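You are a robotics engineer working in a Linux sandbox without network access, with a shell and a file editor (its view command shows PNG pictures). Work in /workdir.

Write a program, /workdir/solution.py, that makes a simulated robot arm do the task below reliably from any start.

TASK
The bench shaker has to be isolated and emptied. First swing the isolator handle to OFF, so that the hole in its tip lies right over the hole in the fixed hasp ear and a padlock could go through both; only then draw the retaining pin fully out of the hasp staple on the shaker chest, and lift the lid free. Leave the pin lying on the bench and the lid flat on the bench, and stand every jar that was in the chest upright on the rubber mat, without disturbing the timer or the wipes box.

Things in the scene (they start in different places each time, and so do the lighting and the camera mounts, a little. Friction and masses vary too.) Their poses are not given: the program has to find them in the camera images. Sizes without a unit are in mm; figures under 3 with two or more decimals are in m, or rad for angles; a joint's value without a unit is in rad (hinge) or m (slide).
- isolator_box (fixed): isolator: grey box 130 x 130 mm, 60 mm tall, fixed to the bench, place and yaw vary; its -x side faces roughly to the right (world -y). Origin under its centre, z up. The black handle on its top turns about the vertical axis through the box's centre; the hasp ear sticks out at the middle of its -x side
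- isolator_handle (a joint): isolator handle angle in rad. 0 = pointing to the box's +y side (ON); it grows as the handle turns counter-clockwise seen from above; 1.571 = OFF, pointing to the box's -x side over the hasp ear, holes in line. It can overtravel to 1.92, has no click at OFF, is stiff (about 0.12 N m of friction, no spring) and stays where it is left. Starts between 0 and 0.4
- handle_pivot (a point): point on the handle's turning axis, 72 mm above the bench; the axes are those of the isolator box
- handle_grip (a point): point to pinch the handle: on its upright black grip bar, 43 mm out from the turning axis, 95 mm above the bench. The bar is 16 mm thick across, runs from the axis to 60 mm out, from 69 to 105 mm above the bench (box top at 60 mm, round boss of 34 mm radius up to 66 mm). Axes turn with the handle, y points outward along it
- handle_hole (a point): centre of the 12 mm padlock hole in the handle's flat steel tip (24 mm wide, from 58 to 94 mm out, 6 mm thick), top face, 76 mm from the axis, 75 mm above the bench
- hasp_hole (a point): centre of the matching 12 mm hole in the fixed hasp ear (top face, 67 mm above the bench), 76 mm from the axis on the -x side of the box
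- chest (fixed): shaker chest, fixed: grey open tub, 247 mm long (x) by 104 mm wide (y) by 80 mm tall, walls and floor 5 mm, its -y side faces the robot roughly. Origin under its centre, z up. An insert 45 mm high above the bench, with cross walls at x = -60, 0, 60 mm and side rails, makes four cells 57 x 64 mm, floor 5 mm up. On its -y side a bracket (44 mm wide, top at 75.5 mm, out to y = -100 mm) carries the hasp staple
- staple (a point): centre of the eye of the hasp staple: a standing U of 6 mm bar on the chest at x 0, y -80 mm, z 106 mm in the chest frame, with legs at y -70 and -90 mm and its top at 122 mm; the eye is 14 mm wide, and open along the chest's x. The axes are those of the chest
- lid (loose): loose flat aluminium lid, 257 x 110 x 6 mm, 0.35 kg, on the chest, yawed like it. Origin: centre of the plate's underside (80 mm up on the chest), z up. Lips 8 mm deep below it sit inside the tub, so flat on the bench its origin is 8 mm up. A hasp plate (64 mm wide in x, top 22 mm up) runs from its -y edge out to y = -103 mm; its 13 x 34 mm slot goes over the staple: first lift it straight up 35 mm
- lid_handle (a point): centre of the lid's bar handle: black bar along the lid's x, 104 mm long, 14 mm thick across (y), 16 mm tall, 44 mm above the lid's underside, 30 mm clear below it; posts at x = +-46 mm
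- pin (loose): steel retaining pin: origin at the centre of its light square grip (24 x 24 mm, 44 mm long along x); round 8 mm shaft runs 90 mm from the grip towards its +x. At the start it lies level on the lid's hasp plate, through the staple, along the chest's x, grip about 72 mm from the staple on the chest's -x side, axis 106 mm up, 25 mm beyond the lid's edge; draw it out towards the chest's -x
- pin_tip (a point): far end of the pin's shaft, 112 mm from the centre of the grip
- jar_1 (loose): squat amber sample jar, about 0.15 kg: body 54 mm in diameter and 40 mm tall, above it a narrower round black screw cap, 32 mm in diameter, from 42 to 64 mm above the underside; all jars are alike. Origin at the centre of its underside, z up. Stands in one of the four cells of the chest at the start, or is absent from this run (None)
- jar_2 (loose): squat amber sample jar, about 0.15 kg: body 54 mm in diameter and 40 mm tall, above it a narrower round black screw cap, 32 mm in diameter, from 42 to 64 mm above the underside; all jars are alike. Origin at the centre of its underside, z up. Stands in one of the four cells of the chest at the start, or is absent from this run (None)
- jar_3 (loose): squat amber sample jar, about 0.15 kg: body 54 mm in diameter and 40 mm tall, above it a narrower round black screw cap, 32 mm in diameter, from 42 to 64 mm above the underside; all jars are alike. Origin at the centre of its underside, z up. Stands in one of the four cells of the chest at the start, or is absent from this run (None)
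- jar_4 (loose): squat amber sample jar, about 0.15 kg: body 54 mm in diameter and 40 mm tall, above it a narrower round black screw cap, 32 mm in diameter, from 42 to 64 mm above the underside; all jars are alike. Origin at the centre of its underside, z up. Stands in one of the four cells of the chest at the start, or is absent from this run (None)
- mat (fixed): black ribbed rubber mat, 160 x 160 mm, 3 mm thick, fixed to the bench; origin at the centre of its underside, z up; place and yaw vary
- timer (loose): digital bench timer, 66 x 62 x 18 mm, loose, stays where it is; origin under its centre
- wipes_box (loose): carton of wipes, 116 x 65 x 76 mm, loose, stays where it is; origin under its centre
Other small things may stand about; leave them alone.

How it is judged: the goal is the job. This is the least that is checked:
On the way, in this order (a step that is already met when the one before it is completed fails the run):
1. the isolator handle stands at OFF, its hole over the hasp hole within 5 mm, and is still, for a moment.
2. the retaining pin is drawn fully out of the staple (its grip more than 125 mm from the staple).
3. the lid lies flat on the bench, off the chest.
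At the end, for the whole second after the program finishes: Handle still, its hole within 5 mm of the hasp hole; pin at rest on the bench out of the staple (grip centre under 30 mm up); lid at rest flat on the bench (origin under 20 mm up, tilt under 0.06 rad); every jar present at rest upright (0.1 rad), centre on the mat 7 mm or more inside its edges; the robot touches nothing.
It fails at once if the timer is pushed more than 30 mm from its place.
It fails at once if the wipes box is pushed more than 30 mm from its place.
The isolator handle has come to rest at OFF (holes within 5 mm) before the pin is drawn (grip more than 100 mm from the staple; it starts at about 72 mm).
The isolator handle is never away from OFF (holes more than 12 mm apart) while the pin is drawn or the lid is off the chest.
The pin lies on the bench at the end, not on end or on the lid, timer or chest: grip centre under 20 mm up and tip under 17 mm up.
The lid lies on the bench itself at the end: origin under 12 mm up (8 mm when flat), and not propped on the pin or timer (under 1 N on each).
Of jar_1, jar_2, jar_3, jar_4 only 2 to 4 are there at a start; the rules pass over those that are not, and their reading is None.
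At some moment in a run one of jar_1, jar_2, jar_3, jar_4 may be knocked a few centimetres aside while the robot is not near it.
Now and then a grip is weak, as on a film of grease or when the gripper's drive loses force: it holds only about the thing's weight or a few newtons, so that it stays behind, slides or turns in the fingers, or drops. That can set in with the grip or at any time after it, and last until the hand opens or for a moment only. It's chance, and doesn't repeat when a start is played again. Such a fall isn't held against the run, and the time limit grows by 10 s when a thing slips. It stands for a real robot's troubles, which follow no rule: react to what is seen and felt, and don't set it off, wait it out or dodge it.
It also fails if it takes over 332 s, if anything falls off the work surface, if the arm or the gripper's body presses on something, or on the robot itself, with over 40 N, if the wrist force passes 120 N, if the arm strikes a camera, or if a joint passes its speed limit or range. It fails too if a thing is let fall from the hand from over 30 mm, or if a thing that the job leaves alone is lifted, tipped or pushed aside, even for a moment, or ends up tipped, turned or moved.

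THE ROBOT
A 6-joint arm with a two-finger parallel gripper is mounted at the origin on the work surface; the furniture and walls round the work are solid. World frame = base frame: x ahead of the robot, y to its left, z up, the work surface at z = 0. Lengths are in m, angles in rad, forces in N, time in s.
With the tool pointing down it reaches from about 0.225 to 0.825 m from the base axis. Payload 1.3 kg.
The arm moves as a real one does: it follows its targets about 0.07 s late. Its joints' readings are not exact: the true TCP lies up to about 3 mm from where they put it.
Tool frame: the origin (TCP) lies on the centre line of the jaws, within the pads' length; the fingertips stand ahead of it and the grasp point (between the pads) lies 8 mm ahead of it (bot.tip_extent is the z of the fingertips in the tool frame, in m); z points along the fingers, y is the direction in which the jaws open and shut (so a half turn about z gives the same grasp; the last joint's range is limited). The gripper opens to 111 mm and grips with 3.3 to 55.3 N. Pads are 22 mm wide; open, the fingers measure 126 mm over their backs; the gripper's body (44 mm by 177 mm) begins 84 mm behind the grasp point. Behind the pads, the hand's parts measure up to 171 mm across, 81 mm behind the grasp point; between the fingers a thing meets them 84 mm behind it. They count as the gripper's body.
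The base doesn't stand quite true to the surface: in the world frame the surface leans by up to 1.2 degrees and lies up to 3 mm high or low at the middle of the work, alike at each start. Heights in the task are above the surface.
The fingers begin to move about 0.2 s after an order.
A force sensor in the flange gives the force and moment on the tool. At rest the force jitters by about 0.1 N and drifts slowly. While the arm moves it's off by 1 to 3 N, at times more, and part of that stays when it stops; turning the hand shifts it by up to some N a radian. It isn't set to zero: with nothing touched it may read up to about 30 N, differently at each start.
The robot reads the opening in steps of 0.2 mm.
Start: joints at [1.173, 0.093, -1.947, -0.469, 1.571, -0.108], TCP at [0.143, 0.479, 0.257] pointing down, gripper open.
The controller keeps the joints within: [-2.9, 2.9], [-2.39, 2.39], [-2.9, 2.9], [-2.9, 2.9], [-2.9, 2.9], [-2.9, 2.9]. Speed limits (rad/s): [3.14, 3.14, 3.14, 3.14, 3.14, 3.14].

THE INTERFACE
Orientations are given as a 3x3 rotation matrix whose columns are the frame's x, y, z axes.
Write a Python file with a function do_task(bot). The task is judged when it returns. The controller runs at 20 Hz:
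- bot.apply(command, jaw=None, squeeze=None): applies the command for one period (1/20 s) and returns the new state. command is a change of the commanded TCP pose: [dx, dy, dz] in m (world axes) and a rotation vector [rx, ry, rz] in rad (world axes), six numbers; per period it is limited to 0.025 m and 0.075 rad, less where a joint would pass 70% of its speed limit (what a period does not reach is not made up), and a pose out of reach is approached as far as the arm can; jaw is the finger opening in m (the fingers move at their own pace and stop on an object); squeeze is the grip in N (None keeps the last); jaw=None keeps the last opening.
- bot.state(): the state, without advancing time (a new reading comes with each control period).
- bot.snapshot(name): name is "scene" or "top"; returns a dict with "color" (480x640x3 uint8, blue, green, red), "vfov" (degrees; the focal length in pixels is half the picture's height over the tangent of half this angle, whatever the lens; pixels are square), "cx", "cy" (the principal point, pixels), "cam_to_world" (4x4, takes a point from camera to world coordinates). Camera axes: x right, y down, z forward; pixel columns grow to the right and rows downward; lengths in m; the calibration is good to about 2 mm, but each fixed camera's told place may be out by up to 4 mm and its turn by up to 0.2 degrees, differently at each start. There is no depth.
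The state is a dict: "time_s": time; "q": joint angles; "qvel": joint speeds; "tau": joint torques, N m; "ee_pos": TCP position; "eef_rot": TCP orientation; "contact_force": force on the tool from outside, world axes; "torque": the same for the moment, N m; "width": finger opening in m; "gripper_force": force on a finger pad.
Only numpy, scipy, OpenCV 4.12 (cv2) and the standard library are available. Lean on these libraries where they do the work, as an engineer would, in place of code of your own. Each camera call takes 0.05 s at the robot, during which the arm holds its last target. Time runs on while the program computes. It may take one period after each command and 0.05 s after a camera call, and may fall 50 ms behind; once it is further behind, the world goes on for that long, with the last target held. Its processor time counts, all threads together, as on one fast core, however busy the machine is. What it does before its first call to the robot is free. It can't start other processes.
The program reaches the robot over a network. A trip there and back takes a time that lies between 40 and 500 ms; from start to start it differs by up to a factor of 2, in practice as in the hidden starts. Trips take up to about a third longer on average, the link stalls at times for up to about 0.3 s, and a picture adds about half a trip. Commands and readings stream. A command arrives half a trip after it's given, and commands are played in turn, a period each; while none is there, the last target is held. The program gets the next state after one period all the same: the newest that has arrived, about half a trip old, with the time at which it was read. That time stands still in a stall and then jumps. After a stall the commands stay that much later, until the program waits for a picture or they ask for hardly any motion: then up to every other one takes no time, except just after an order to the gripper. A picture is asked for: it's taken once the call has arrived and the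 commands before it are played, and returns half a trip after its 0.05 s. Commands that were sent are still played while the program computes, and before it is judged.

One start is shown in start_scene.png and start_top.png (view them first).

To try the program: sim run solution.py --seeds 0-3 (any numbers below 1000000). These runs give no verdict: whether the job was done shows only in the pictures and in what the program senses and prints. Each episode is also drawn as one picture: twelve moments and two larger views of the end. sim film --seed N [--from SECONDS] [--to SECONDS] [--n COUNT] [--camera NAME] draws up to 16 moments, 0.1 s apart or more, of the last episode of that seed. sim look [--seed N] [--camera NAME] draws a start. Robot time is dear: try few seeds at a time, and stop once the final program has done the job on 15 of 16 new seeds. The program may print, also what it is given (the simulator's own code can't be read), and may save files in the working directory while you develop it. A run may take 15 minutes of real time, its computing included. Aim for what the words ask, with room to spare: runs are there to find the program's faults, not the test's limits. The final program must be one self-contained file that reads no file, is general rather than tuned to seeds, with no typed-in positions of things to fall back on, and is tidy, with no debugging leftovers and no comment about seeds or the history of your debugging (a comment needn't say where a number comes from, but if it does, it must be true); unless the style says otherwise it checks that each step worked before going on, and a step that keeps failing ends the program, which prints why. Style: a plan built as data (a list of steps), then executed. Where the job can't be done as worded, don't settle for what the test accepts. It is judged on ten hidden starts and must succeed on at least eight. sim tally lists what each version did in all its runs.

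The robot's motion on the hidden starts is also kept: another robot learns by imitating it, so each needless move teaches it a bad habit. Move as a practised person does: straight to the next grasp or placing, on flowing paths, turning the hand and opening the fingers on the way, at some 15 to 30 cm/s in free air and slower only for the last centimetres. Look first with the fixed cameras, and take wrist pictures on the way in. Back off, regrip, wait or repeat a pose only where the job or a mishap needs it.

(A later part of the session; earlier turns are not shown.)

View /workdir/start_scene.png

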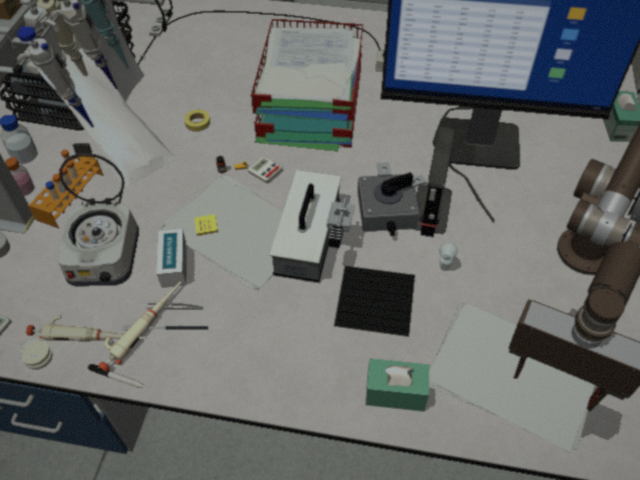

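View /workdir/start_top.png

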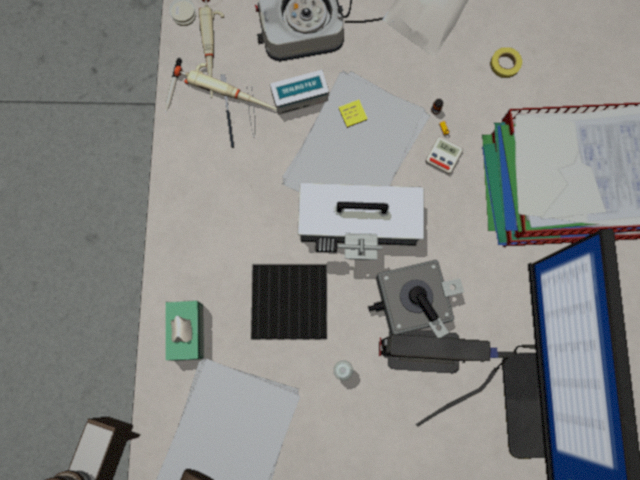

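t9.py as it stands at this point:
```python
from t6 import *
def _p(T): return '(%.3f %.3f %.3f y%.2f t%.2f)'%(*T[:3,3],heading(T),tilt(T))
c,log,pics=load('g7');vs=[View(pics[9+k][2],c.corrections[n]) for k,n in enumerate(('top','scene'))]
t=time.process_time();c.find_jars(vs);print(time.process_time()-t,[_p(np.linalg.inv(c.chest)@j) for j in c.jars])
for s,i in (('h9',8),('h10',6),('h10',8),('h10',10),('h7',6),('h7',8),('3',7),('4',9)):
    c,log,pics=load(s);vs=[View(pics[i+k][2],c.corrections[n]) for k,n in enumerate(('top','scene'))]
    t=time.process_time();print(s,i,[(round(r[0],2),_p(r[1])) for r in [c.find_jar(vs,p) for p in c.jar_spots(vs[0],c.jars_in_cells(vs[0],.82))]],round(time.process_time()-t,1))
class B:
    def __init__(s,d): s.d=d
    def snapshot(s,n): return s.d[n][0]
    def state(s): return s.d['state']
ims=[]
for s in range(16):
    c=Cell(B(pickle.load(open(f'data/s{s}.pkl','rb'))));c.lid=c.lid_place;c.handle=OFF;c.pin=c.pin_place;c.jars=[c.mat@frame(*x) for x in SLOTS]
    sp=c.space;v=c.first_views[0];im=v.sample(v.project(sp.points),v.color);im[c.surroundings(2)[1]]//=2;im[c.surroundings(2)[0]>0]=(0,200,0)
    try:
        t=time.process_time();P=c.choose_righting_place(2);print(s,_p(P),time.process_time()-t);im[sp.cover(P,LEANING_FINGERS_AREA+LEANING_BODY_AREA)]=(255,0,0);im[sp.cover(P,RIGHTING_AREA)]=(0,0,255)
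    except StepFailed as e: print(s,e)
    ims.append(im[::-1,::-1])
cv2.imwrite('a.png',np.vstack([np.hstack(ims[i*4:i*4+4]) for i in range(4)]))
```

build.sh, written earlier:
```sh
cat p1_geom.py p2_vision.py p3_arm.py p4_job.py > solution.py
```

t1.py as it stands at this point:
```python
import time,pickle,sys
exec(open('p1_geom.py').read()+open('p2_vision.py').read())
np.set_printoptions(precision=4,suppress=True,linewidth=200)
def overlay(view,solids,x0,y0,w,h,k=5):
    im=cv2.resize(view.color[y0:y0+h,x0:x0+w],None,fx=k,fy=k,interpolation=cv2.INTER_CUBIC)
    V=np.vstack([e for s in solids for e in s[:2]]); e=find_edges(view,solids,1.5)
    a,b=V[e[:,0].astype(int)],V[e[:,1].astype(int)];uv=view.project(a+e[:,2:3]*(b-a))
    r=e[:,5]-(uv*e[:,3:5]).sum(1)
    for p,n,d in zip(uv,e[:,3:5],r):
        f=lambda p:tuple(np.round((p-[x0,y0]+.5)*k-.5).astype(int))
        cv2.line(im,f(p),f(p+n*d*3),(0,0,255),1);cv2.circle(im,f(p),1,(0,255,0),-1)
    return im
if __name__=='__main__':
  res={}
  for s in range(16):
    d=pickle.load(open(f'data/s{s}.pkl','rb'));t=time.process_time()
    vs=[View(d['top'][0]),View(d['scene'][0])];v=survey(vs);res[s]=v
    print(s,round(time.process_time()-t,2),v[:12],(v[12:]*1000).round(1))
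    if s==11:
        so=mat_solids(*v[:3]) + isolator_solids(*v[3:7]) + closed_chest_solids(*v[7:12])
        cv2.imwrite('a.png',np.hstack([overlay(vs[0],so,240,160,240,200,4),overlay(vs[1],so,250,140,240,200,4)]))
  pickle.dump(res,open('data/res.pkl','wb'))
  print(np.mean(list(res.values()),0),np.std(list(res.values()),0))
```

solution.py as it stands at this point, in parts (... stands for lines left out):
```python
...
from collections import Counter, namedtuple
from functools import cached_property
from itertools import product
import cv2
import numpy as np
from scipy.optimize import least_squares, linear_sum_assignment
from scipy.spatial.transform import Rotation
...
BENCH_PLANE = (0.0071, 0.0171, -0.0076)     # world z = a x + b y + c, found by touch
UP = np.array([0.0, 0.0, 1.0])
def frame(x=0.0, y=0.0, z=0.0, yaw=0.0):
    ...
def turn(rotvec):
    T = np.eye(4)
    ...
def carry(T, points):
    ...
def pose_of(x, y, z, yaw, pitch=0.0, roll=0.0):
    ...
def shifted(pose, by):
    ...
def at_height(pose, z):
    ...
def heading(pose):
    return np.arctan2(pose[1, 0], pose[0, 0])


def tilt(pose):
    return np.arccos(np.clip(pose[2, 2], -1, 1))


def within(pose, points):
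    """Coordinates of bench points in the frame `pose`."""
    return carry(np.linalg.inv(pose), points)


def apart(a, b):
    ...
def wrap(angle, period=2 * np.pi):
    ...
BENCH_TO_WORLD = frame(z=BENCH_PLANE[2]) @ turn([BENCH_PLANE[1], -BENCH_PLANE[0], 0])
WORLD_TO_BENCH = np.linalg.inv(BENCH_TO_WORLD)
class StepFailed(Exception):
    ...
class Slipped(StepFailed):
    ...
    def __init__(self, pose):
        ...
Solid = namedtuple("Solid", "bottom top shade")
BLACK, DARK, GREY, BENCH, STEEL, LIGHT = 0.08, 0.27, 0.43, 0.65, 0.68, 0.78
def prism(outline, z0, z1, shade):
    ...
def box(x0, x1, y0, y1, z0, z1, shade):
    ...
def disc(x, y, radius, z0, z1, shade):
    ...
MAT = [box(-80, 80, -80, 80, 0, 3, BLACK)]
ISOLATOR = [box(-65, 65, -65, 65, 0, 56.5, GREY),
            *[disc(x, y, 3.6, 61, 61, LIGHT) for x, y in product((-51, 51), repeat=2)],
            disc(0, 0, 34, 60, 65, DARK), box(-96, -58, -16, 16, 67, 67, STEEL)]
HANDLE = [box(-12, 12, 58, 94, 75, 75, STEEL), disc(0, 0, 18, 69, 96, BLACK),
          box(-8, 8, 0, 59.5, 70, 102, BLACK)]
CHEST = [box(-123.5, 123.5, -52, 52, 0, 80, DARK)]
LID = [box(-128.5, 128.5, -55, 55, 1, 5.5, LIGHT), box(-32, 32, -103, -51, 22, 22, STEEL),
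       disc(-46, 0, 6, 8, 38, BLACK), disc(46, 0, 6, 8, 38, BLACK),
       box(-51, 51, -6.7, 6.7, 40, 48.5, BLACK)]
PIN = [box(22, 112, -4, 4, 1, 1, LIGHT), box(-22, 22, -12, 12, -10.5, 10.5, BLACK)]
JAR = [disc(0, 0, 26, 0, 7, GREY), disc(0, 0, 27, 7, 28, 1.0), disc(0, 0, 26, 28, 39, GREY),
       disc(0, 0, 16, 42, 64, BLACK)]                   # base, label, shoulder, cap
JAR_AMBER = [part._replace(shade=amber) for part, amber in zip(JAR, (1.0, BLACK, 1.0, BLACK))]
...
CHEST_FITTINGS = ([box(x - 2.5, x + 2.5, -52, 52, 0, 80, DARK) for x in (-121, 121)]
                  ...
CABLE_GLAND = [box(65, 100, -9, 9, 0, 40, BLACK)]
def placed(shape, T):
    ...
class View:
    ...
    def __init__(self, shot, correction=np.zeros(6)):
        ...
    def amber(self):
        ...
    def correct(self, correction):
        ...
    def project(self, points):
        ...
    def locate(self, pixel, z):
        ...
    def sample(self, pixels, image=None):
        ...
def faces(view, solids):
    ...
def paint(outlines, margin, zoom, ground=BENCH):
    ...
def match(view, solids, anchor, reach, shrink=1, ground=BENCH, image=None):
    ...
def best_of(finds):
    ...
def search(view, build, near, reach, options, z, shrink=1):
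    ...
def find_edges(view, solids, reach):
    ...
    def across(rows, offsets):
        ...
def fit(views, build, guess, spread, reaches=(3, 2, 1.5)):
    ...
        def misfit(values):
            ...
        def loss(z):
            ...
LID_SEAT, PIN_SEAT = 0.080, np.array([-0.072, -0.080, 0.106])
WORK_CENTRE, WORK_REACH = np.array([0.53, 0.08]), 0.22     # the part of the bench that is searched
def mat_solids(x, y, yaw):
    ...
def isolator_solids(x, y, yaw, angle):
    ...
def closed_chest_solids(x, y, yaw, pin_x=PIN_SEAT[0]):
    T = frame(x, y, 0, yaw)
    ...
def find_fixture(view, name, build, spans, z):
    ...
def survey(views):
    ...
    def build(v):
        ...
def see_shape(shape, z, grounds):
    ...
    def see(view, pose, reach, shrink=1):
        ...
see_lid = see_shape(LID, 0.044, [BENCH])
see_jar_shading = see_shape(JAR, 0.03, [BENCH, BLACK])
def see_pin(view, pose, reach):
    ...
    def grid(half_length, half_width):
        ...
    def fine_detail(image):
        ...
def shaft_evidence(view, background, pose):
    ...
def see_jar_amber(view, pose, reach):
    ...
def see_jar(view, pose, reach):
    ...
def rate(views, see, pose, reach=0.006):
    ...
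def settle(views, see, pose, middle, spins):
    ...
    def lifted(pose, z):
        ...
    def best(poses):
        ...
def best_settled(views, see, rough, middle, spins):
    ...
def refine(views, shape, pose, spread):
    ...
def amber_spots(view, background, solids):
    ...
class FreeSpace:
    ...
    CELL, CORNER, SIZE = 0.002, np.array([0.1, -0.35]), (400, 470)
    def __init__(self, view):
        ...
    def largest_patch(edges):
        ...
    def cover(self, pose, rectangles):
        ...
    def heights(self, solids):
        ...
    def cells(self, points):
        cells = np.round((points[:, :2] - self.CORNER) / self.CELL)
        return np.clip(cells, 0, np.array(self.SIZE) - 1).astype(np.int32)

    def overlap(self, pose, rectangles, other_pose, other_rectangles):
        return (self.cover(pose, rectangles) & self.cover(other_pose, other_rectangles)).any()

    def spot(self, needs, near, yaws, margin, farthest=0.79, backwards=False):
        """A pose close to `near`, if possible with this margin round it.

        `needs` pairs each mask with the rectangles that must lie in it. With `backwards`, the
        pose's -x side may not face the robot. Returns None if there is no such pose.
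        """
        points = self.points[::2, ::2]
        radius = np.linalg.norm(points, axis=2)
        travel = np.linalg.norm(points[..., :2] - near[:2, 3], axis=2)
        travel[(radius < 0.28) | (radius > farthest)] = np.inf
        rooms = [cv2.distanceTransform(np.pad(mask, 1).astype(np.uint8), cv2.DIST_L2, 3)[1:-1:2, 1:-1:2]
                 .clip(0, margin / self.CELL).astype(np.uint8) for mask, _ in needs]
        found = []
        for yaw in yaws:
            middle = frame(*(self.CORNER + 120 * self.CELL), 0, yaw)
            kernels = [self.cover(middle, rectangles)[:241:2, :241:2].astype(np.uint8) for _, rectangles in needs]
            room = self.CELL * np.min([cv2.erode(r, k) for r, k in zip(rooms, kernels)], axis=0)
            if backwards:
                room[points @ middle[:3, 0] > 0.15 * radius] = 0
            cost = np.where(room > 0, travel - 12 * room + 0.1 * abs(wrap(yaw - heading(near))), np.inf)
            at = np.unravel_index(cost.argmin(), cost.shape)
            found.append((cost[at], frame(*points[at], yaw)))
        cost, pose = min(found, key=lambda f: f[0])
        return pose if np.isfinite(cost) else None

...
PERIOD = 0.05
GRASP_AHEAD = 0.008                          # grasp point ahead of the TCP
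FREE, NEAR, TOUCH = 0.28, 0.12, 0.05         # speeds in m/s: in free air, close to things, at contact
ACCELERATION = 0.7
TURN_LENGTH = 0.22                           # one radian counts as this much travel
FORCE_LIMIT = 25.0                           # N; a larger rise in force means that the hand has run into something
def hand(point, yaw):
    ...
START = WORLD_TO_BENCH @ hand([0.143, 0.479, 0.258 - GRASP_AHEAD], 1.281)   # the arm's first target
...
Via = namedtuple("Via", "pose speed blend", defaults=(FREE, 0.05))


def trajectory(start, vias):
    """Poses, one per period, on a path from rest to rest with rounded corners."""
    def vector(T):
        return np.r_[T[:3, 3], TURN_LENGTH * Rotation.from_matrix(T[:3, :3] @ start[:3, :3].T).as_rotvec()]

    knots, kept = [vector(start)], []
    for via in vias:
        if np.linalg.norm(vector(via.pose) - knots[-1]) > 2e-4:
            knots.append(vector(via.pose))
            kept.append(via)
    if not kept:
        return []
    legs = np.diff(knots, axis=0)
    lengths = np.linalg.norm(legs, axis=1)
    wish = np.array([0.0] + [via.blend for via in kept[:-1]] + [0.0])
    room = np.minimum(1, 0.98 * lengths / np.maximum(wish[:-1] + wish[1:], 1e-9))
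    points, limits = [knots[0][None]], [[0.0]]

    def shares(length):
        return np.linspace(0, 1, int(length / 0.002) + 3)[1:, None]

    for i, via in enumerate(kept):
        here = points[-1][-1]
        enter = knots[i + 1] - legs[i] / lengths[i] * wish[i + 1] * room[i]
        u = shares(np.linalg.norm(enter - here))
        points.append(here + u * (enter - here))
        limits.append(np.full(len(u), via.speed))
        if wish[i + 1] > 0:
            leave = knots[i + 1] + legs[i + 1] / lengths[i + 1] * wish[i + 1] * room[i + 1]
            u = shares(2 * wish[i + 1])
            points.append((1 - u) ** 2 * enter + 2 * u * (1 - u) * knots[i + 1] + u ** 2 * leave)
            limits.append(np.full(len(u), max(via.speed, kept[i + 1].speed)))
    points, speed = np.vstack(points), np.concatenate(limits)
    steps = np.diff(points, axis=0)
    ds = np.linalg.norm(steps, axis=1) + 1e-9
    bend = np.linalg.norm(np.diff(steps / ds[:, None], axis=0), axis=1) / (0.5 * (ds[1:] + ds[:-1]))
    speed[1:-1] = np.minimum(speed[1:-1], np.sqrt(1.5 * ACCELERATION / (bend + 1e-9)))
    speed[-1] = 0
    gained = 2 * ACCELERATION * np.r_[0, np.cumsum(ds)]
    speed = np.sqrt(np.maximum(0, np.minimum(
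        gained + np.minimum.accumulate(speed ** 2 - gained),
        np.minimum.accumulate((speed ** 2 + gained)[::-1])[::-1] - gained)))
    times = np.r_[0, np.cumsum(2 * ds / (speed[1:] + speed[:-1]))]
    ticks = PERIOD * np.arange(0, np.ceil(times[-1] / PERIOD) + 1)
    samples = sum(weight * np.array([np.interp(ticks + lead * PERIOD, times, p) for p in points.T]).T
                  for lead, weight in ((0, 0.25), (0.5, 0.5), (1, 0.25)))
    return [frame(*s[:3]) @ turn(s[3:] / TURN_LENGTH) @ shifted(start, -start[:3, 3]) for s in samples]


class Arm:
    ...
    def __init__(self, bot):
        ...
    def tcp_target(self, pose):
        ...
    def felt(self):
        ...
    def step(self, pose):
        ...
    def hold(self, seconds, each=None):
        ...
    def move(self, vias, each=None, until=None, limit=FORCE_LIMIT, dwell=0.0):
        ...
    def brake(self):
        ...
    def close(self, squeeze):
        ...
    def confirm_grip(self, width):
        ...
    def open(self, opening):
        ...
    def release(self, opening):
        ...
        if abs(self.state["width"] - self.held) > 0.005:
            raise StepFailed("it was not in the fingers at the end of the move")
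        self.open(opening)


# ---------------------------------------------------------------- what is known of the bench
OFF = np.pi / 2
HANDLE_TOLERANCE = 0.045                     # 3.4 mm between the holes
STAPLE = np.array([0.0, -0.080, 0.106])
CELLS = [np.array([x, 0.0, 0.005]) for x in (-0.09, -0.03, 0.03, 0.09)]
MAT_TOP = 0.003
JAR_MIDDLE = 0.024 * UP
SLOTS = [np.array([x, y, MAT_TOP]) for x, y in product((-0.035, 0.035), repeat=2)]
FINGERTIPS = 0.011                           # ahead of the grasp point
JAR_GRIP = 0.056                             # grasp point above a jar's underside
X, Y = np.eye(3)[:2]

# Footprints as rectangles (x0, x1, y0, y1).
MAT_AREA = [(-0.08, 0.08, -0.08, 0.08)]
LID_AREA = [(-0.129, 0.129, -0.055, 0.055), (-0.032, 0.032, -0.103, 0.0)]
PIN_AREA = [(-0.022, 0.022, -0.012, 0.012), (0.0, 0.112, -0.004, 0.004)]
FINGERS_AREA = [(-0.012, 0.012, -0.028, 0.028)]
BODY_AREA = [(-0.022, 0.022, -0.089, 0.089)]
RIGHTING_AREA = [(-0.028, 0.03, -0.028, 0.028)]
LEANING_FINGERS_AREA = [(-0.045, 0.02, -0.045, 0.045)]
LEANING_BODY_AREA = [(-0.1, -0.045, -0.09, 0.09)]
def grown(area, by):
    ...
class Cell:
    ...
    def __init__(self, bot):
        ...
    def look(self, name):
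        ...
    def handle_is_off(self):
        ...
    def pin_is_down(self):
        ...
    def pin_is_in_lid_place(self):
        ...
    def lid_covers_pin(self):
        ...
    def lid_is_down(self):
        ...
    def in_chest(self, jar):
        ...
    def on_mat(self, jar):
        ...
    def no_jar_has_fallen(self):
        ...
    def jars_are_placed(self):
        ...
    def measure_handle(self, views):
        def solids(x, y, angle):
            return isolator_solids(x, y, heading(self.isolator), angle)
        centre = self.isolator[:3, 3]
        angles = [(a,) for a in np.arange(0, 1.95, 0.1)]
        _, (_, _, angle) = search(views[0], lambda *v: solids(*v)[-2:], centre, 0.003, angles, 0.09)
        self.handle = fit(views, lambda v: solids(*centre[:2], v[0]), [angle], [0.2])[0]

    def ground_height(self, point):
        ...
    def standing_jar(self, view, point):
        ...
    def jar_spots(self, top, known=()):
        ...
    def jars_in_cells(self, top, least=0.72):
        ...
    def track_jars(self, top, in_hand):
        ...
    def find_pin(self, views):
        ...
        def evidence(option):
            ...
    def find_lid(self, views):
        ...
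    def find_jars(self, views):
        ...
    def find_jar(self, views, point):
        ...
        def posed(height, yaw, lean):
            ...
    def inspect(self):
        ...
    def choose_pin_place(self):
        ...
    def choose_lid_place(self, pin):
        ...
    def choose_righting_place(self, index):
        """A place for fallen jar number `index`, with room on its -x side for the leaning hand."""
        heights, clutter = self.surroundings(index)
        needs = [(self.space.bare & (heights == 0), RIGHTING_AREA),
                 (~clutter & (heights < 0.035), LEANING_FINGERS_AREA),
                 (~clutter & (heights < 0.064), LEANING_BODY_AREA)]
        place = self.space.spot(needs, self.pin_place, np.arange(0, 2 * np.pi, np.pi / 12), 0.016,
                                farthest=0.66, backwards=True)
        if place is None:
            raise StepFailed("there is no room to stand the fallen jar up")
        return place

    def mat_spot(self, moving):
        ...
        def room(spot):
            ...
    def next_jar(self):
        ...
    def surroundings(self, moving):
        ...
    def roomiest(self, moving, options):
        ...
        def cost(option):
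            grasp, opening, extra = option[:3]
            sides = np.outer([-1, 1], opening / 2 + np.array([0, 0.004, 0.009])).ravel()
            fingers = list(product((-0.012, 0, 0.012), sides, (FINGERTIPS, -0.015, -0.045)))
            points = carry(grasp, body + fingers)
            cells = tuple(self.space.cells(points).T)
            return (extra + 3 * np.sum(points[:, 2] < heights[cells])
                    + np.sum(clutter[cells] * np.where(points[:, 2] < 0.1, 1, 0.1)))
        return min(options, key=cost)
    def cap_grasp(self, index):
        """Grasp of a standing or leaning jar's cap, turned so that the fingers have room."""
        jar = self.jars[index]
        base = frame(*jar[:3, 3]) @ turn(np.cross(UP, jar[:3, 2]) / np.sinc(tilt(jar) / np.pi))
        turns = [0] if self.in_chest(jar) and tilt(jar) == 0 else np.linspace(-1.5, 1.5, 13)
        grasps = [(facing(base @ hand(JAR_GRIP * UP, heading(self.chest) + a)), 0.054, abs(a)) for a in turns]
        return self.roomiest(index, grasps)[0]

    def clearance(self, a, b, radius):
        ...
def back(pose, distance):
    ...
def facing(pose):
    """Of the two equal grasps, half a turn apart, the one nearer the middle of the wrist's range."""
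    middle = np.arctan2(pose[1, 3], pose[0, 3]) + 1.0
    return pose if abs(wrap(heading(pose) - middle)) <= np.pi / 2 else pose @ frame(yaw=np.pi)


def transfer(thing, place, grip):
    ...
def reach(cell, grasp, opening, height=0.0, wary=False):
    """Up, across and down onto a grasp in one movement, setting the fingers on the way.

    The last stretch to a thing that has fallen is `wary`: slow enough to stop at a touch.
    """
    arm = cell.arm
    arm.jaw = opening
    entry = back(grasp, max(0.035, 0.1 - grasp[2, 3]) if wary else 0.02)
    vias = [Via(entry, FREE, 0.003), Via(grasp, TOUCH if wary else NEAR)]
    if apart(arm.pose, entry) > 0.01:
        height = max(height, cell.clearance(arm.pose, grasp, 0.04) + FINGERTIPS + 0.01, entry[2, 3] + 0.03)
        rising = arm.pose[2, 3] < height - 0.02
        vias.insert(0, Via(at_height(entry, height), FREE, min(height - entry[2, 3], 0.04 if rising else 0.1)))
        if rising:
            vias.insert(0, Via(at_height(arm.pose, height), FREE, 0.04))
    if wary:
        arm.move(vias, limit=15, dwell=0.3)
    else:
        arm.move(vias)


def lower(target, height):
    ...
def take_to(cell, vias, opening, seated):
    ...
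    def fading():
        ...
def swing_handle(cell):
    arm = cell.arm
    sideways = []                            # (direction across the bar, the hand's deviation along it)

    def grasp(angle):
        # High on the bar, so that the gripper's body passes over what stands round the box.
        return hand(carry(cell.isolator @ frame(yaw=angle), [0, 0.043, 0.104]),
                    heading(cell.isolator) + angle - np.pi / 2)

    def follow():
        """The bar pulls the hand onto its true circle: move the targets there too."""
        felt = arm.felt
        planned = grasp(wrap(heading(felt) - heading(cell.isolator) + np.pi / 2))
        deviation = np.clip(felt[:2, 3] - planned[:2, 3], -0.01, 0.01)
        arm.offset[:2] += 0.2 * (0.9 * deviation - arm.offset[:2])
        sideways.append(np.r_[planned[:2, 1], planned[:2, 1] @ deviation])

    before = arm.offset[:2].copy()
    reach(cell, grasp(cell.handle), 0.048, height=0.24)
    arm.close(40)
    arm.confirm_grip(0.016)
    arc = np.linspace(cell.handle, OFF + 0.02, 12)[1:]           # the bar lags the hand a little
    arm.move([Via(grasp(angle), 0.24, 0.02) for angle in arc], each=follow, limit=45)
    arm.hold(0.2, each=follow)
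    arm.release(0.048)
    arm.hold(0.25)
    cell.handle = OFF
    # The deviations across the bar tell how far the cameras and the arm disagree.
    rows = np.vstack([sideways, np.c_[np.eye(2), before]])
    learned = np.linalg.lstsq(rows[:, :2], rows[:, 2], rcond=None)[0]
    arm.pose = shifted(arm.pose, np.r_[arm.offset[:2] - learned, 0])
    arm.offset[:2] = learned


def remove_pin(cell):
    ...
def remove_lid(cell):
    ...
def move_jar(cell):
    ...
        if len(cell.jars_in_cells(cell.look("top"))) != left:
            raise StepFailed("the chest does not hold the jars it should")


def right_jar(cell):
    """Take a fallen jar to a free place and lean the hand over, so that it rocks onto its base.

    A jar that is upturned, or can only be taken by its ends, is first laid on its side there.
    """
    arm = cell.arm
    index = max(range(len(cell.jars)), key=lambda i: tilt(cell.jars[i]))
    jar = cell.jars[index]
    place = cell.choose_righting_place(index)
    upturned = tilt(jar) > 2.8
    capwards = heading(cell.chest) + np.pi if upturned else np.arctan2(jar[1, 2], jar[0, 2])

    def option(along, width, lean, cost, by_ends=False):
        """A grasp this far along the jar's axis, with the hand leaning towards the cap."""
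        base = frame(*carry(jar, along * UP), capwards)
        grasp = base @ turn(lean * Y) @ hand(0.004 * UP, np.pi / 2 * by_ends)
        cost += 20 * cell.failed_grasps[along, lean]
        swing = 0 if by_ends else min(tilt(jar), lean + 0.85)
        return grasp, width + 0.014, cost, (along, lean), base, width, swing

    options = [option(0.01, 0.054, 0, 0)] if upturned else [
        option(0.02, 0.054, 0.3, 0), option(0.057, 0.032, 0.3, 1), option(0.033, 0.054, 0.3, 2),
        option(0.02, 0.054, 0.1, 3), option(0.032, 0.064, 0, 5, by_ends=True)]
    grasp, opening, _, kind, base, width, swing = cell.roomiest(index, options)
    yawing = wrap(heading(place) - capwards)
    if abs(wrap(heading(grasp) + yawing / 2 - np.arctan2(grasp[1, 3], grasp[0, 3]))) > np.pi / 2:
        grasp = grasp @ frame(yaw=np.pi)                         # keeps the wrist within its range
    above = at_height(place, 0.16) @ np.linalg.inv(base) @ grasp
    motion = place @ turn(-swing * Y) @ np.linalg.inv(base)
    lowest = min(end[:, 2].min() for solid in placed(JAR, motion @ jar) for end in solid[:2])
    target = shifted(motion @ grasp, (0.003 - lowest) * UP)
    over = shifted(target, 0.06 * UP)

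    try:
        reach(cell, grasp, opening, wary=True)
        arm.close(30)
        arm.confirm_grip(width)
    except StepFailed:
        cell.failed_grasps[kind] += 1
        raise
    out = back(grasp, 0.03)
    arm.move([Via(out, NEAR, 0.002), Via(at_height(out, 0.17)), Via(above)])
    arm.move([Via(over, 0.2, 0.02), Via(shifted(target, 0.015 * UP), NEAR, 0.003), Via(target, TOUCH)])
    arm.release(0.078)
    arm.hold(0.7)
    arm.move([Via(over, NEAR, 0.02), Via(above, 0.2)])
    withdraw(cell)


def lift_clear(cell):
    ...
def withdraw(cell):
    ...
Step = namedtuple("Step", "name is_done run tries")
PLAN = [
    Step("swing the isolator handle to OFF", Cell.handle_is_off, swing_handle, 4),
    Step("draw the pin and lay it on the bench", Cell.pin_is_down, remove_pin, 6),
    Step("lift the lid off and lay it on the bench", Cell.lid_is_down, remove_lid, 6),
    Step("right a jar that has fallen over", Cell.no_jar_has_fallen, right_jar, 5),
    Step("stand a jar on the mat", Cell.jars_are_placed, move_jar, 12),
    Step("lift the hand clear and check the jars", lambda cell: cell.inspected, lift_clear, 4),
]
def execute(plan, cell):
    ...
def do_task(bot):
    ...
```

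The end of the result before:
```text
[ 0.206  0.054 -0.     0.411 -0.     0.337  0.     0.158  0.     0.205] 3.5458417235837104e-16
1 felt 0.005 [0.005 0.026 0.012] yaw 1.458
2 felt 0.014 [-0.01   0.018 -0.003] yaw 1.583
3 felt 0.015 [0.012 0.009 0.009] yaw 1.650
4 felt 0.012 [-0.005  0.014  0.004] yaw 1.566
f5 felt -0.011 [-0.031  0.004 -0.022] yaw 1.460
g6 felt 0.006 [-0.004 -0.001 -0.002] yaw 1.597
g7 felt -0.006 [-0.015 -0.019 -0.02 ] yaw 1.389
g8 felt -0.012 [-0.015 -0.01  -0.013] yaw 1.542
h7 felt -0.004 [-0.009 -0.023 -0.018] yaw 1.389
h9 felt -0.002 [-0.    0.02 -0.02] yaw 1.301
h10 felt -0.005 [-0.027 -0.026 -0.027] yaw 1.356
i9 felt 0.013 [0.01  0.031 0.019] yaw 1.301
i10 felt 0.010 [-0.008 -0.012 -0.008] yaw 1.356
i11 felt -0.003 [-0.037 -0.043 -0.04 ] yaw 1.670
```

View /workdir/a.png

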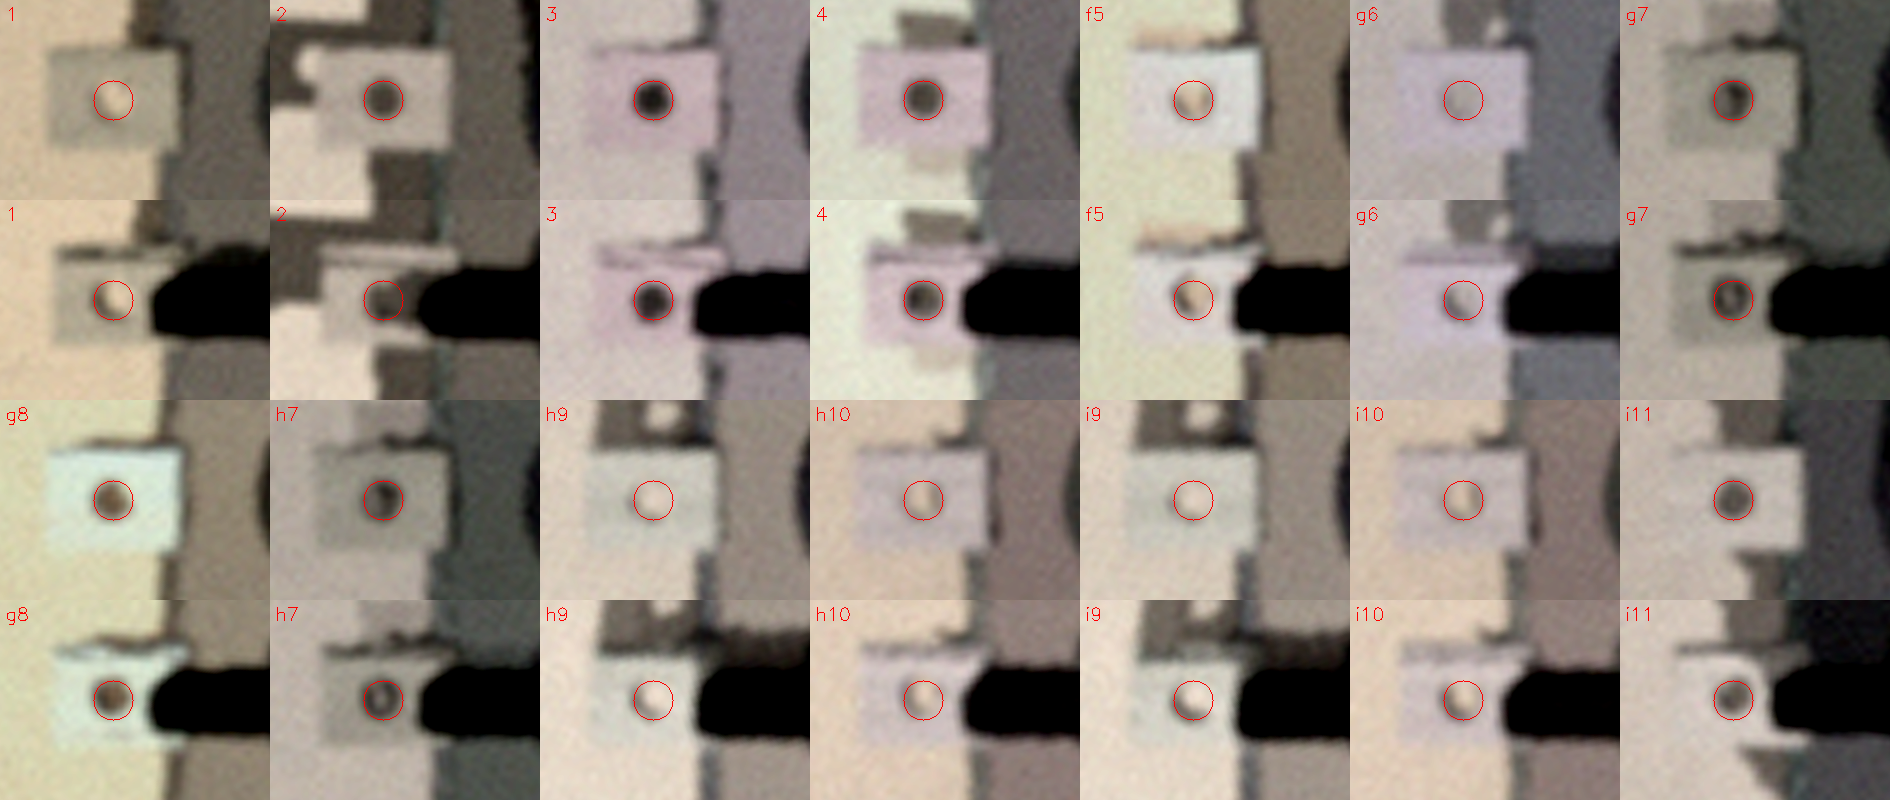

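```bash
cd /workdir; python3 - <<'E'
t=open('p3_arm.py').read()
a=t.index("    def vector(T):");b=t.index("    knots, kept")
t=t[:a]+'''    def vector(T):
        yaw, lean = hand_angles(T)
        return np.r_[T[:3, 3], TURN_LENGTH * yaw, TURN_LENGTH * lean]

'''+t[b:]
t=t.replace("    return [frame(*s[:3]) @ turn(s[3:] / TURN_LENGTH) @ shifted(start, -start[:3, 3]) for s in samples]",
"    samples[:, 3:] /= TURN_LENGTH\n    return [frame(*s[:3]) @ turn(s[4:]) @ hand(np.zeros(3), s[3]) for s in samples]")
t=t.replace('''START = ''','''def bearing(pose):
    return np.arctan2(pose[1, 3], pose[0, 3])


def hand_angles(pose):
    """Yaw of a hand pose, counted the way that the last joint can turn, and its lean as a rotation vector."""
    lean = lean_towards(-pose[:3, 2])
    yaw = heading(turn(-lean) @ pose)
    return bearing(pose) + wrap(yaw - bearing(pose)), lean


def wrist_underside(pose):
    """Points along the underside of the wrist's joint at the end of the forearm."""
    fingers = pose[:3, 2]
    outward, leftward = frame(yaw=bearing(pose))[:3, :2].T
    link = outward - (outward @ fingers) * fingers
    joint = pose[:3, 3] - 0.213 * fingers - 0.158 * link / np.linalg.norm(link)
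    return np.array([joint + a * outward + b * leftward - 0.045 * UP
                     for a, b in product((-0.04, 0, 0.04), np.linspace(-0.12, 0.04, 9))])


START = ''')
open('p3_arm.py','w').write(t)
t=open('p1_geom.py').read()
t=t.replace('''def within(''','''def lean_towards(axis):
    """Rotation vector of the shortest turn from straight up to this unit vector."""
    return np.cross(UP, axis) / np.sinc(np.arccos(np.clip(axis[2], -1, 1)) / np.pi)


def within(''')
open('p1_geom.py','w').write(t)
t=open('p2_vision.py').read()
t=t.replace("margin, farthest=0.79, backwards=False):","margin, leaning=False):").replace("(radius > farthest)","(radius > 0.79)")
t=t.replace('''With `backwards`, the
        pose's -x side may not face the robot. Returns''','''With `leaning`, the
        arm must be able to lean the hand over the pose's -x side. Returns''')
t=t.replace('''            if backwards:
                room[points @ middle[:3, 0] > 0.15 * radius] = 0
''','''            if leaning:
                outward = -points @ middle[:3, 0] / radius
                room[(outward < -0.15) | (radius + 0.08 * outward > 0.7)] = 0
''')
open('p2_vision.py','w').write(t)
t=open('p4_job.py').read()
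t=t.replace(''',
                                farthest=0.66, backwards=True)''',", leaning=True)")
t=t.replace("turn(np.cross(UP, jar[:3, 2]) / np.sinc(tilt(jar) / np.pi))","turn(lean_towards(jar[:3, 2]))")
t=t.replace('''            return (extra + 3 * np.sum(points[:, 2] < heights[cells])
                    + np.sum(clutter[cells] * np.where(points[:, 2] < 0.1, 1, 0.1)))
''','''            wrist = wrist_underside(grasp)
            return (extra + 3 * np.sum(points[:, 2] < heights[cells])
                    + np.sum(clutter[cells] * np.where(points[:, 2] < 0.1, 1, 0.2))
                    + 50 * np.any(clutter[tuple(self.space.cells(wrist).T)] & (wrist[:, 2] < CLUTTER_HEIGHT)))
''').replace("MAT_TOP = 0.003\n","MAT_TOP = 0.003\nCLUTTER_HEIGHT = 0.19                        # allowed for things of which only the outline is known\n")
t=t.replace('''    middle = np.arctan2(pose[1, 3], pose[0, 3]) + 1.0
    return pose if abs(wrap(heading(pose) - middle)) <= np.pi / 2''','''    return pose if abs(wrap(heading(pose) - bearing(pose) - 0.8)) <= np.pi / 2''')
t=t.replace("the one nearer the middle of the wrist's range","the one that keeps the wrist as it mostly is")
t=t.replace("option(0.02, 0.054, 0.1, 3), option(0.032","option(0.057, 0.032, 0, 3), option(0.02, 0.054, 0, 4), option(0.032").replace("0, 5, by_ends","0, 6, by_ends")
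a=t.index("    yawing = wrap(");b=t.index("    above = at_height")
t=t[:a]+'''
    def winding(hand_pose):
        """The larger angle of the last joint, at the grasp or at the place."""
        return max(abs(hand_angles(T)[0] - bearing(T)) for T in (hand_pose, place @ np.linalg.inv(base) @ hand_pose))

    grasps = [grasp, grasp @ frame(yaw=np.pi)]
    if min(map(winding, grasps)) > 2.4:                          # too far to turn in one go
        place, swing = place @ frame(yaw=np.pi / 2), 0
    grasp = min(grasps, key=winding)
'''+t[b:]
t=t.replace("A jar that is upturned, or can only be taken by its ends, is first laid on its side there.","A jar that cannot be stood up in one go is laid on its side there for a second round.")
t=t.replace('''    arm = cell.arm
    arm.jaw = opening
''','''    arm = cell.arm
    if not 0.23 < np.linalg.norm(grasp[:2, 3]) < 0.82:
        raise StepFailed("it is out of reach")
    arm.jaw = opening
''')
t=t.replace("self.handle = fit(views, lambda v: solids(*centre[:2], v[0]), [angle], [0.2])[0]","self.handle = fit(views, lambda v: solids(*v)[-2:], [*centre[:2], angle], [0.0005, 0.0005, 0.2])[2]")
t=t.replace("HANDLE_TOLERANCE = 0.045                     # 3.4 mm between the holes","HANDLE_TOLERANCE = 0.055                     # 4.2 mm between the holes")
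t=t.replace('''    arm.release(0.048)
    arm.hold(0.25)
    cell.handle = OFF
''','''    square_in_fingers = abs(arm.state["width"] - 0.016) < 0.001
    arm.release(0.048)
    arm.hold(0.25)
    if not square_in_fingers:
        raise StepFailed("the bar turned in the fingers")
    cell.handle = OFF
''')
open('p4_job.py','w').write(t)
E
sh build.sh; OMP_NUM_THREADS=1 python3 t11.py | tail -14; sed -i 's/\[0.0005, 0.0005, 0.2\]/[0.002, 0.002, 0.2]/' solution.py;  python3 t11.py | tail -14; sed -i 's/solids(\*v)\[-2:\], \[\*c/solids(*v), [*c/' solution.py;  python3 t11.py | tail -14; sh build.sh; python3 t9.py | tail -16
```

```text
1 felt 0.005 [ 0.001  0.021 -0.005] yaw 1.458
2 felt 0.014 [-0.009  0.017 -0.001] yaw 1.583
3 felt 0.015 [0.009 0.008 0.008] yaw 1.650
4 felt 0.012 [-0.002  0.012  0.005] yaw 1.566
f5 felt -0.011 [-0.031 -0.005 -0.027] yaw 1.460
g6 felt 0.006 [-0.003  0.002 -0.001] yaw 1.597
g7 felt -0.006 [-0.014 -0.027 -0.022] yaw 1.389
g8 felt -0.012 [-0.018 -0.01  -0.012] yaw 1.542
h7 felt -0.004 [-0.008 -0.021 -0.02 ] yaw 1.389
h9 felt -0.002 [-0.017  0.025  0.001] yaw 1.301
h10 felt -0.005 [-0.025 -0.019 -0.023] yaw 1.356
i9 felt 0.013 [0.006 0.03  0.02 ] yaw 1.301
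i10 felt 0.010 [-0.012 -0.006 -0.009] yaw 1.356
i11 felt -0.003 [-0.036 -0.044 -0.036] yaw 1.670
1 felt 0.005 [0.027 0.024 0.028] yaw 1.458
2 felt 0.014 [-0.006  0.018  0.004] yaw 1.583
3 felt 0.015 [0.006 0.007 0.003] yaw 1.650
4 felt 0.012 [0.015 0.01  0.014] yaw 1.566
f5 felt -0.011 [-0.022 -0.007 -0.017] yaw 1.460
g6 felt 0.006 [0.011 0.005 0.008] yaw 1.597
g7 felt -0.006 [-0.    -0.019 -0.015] yaw 1.389
g8 felt -0.012 [-0.008 -0.009 -0.008] yaw 1.542
h7 felt -0.004 [ 0.002 -0.016 -0.01 ] yaw 1.389
h9 felt -0.002 [0.001 0.035 0.028] yaw 1.301
h10 felt -0.005 [-0.02  -0.01  -0.009] yaw 1.356
i9 felt 0.013 [0.02  0.039 0.034] yaw 1.301
i10 felt 0.010 [0.    0.001 0.003] yaw 1.356
i11 felt -0.003 [-0.028 -0.027 -0.025] yaw 1.670
1 felt 0.005 [0.007 0.024 0.013] yaw 1.458
2 felt 0.014 [-0.011  0.016 -0.002] yaw 1.583
3 felt 0.015 [0.009 0.013 0.008] yaw 1.650
4 felt 0.012 [0.003 0.016 0.012] yaw 1.566
f5 felt -0.011 [-0.031 -0.002 -0.019] yaw 1.460
g6 felt 0.006 [-0.001  0.005 -0.   ] yaw 1.597
g7 felt -0.006 [-0.014 -0.019 -0.018] yaw 1.389
g8 felt -0.012 [-0.022 -0.01  -0.015] yaw 1.542
h7 felt -0.004 [-0.011 -0.015 -0.014] yaw 1.389
h9 felt -0.002 [-0.     0.019 -0.01 ] yaw 1.301
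h10 felt -0.005 [-0.03  -0.026 -0.03 ] yaw 1.356
i9 felt 0.013 [0.006 0.031 0.02 ] yaw 1.301
i10 felt 0.010 [-0.011 -0.013 -0.011] yaw 1.356
i11 felt -0.003 [-0.038 -0.025 -0.032] yaw 1.670
0 (0.624 0.210 0.000 y-1.57 t0.00) 0.09724506699999935
1 (0.504 0.346 0.000 y-2.62 t0.00) 0.09949229800000126
2 (0.616 0.214 0.000 y-1.83 t0.00) 0.09506607700000202
3 (0.600 0.206 0.000 y-1.83 t0.00) 0.10139088900000104
4 (0.536 0.346 0.000 y-1.83 t0.00) 0.10293987000000016
5 (0.512 0.350 0.000 y-2.88 t0.00) 0.10185955000000035
6 (0.612 0.214 0.000 y-1.57 t0.00) 0.10418798999999979
7 (0.512 0.338 0.000 y-2.36 t0.00) 0.10030716900000058
8 (0.608 0.254 0.000 y-1.57 t0.00) 0.10165395900000007
9 (0.624 0.210 0.000 y-1.57 t0.00) 0.10652339100000319
10 (0.516 0.350 0.000 y-2.88 t0.00) 0.10170029900000088
11 (0.516 0.370 0.000 y3.14 t0.00) 0.10074689900000067
12 (0.520 0.382 0.000 y2.88 t0.00) 0.10285368999999633
13 (0.512 0.346 0.000 y-2.36 t0.00) 0.10823238100000054
14 (0.544 0.422 0.000 y2.36 t0.00) 0.10122688900000298
15 (0.528 0.338 0.000 y-2.09 t0.00) 0.1042095500000002
```

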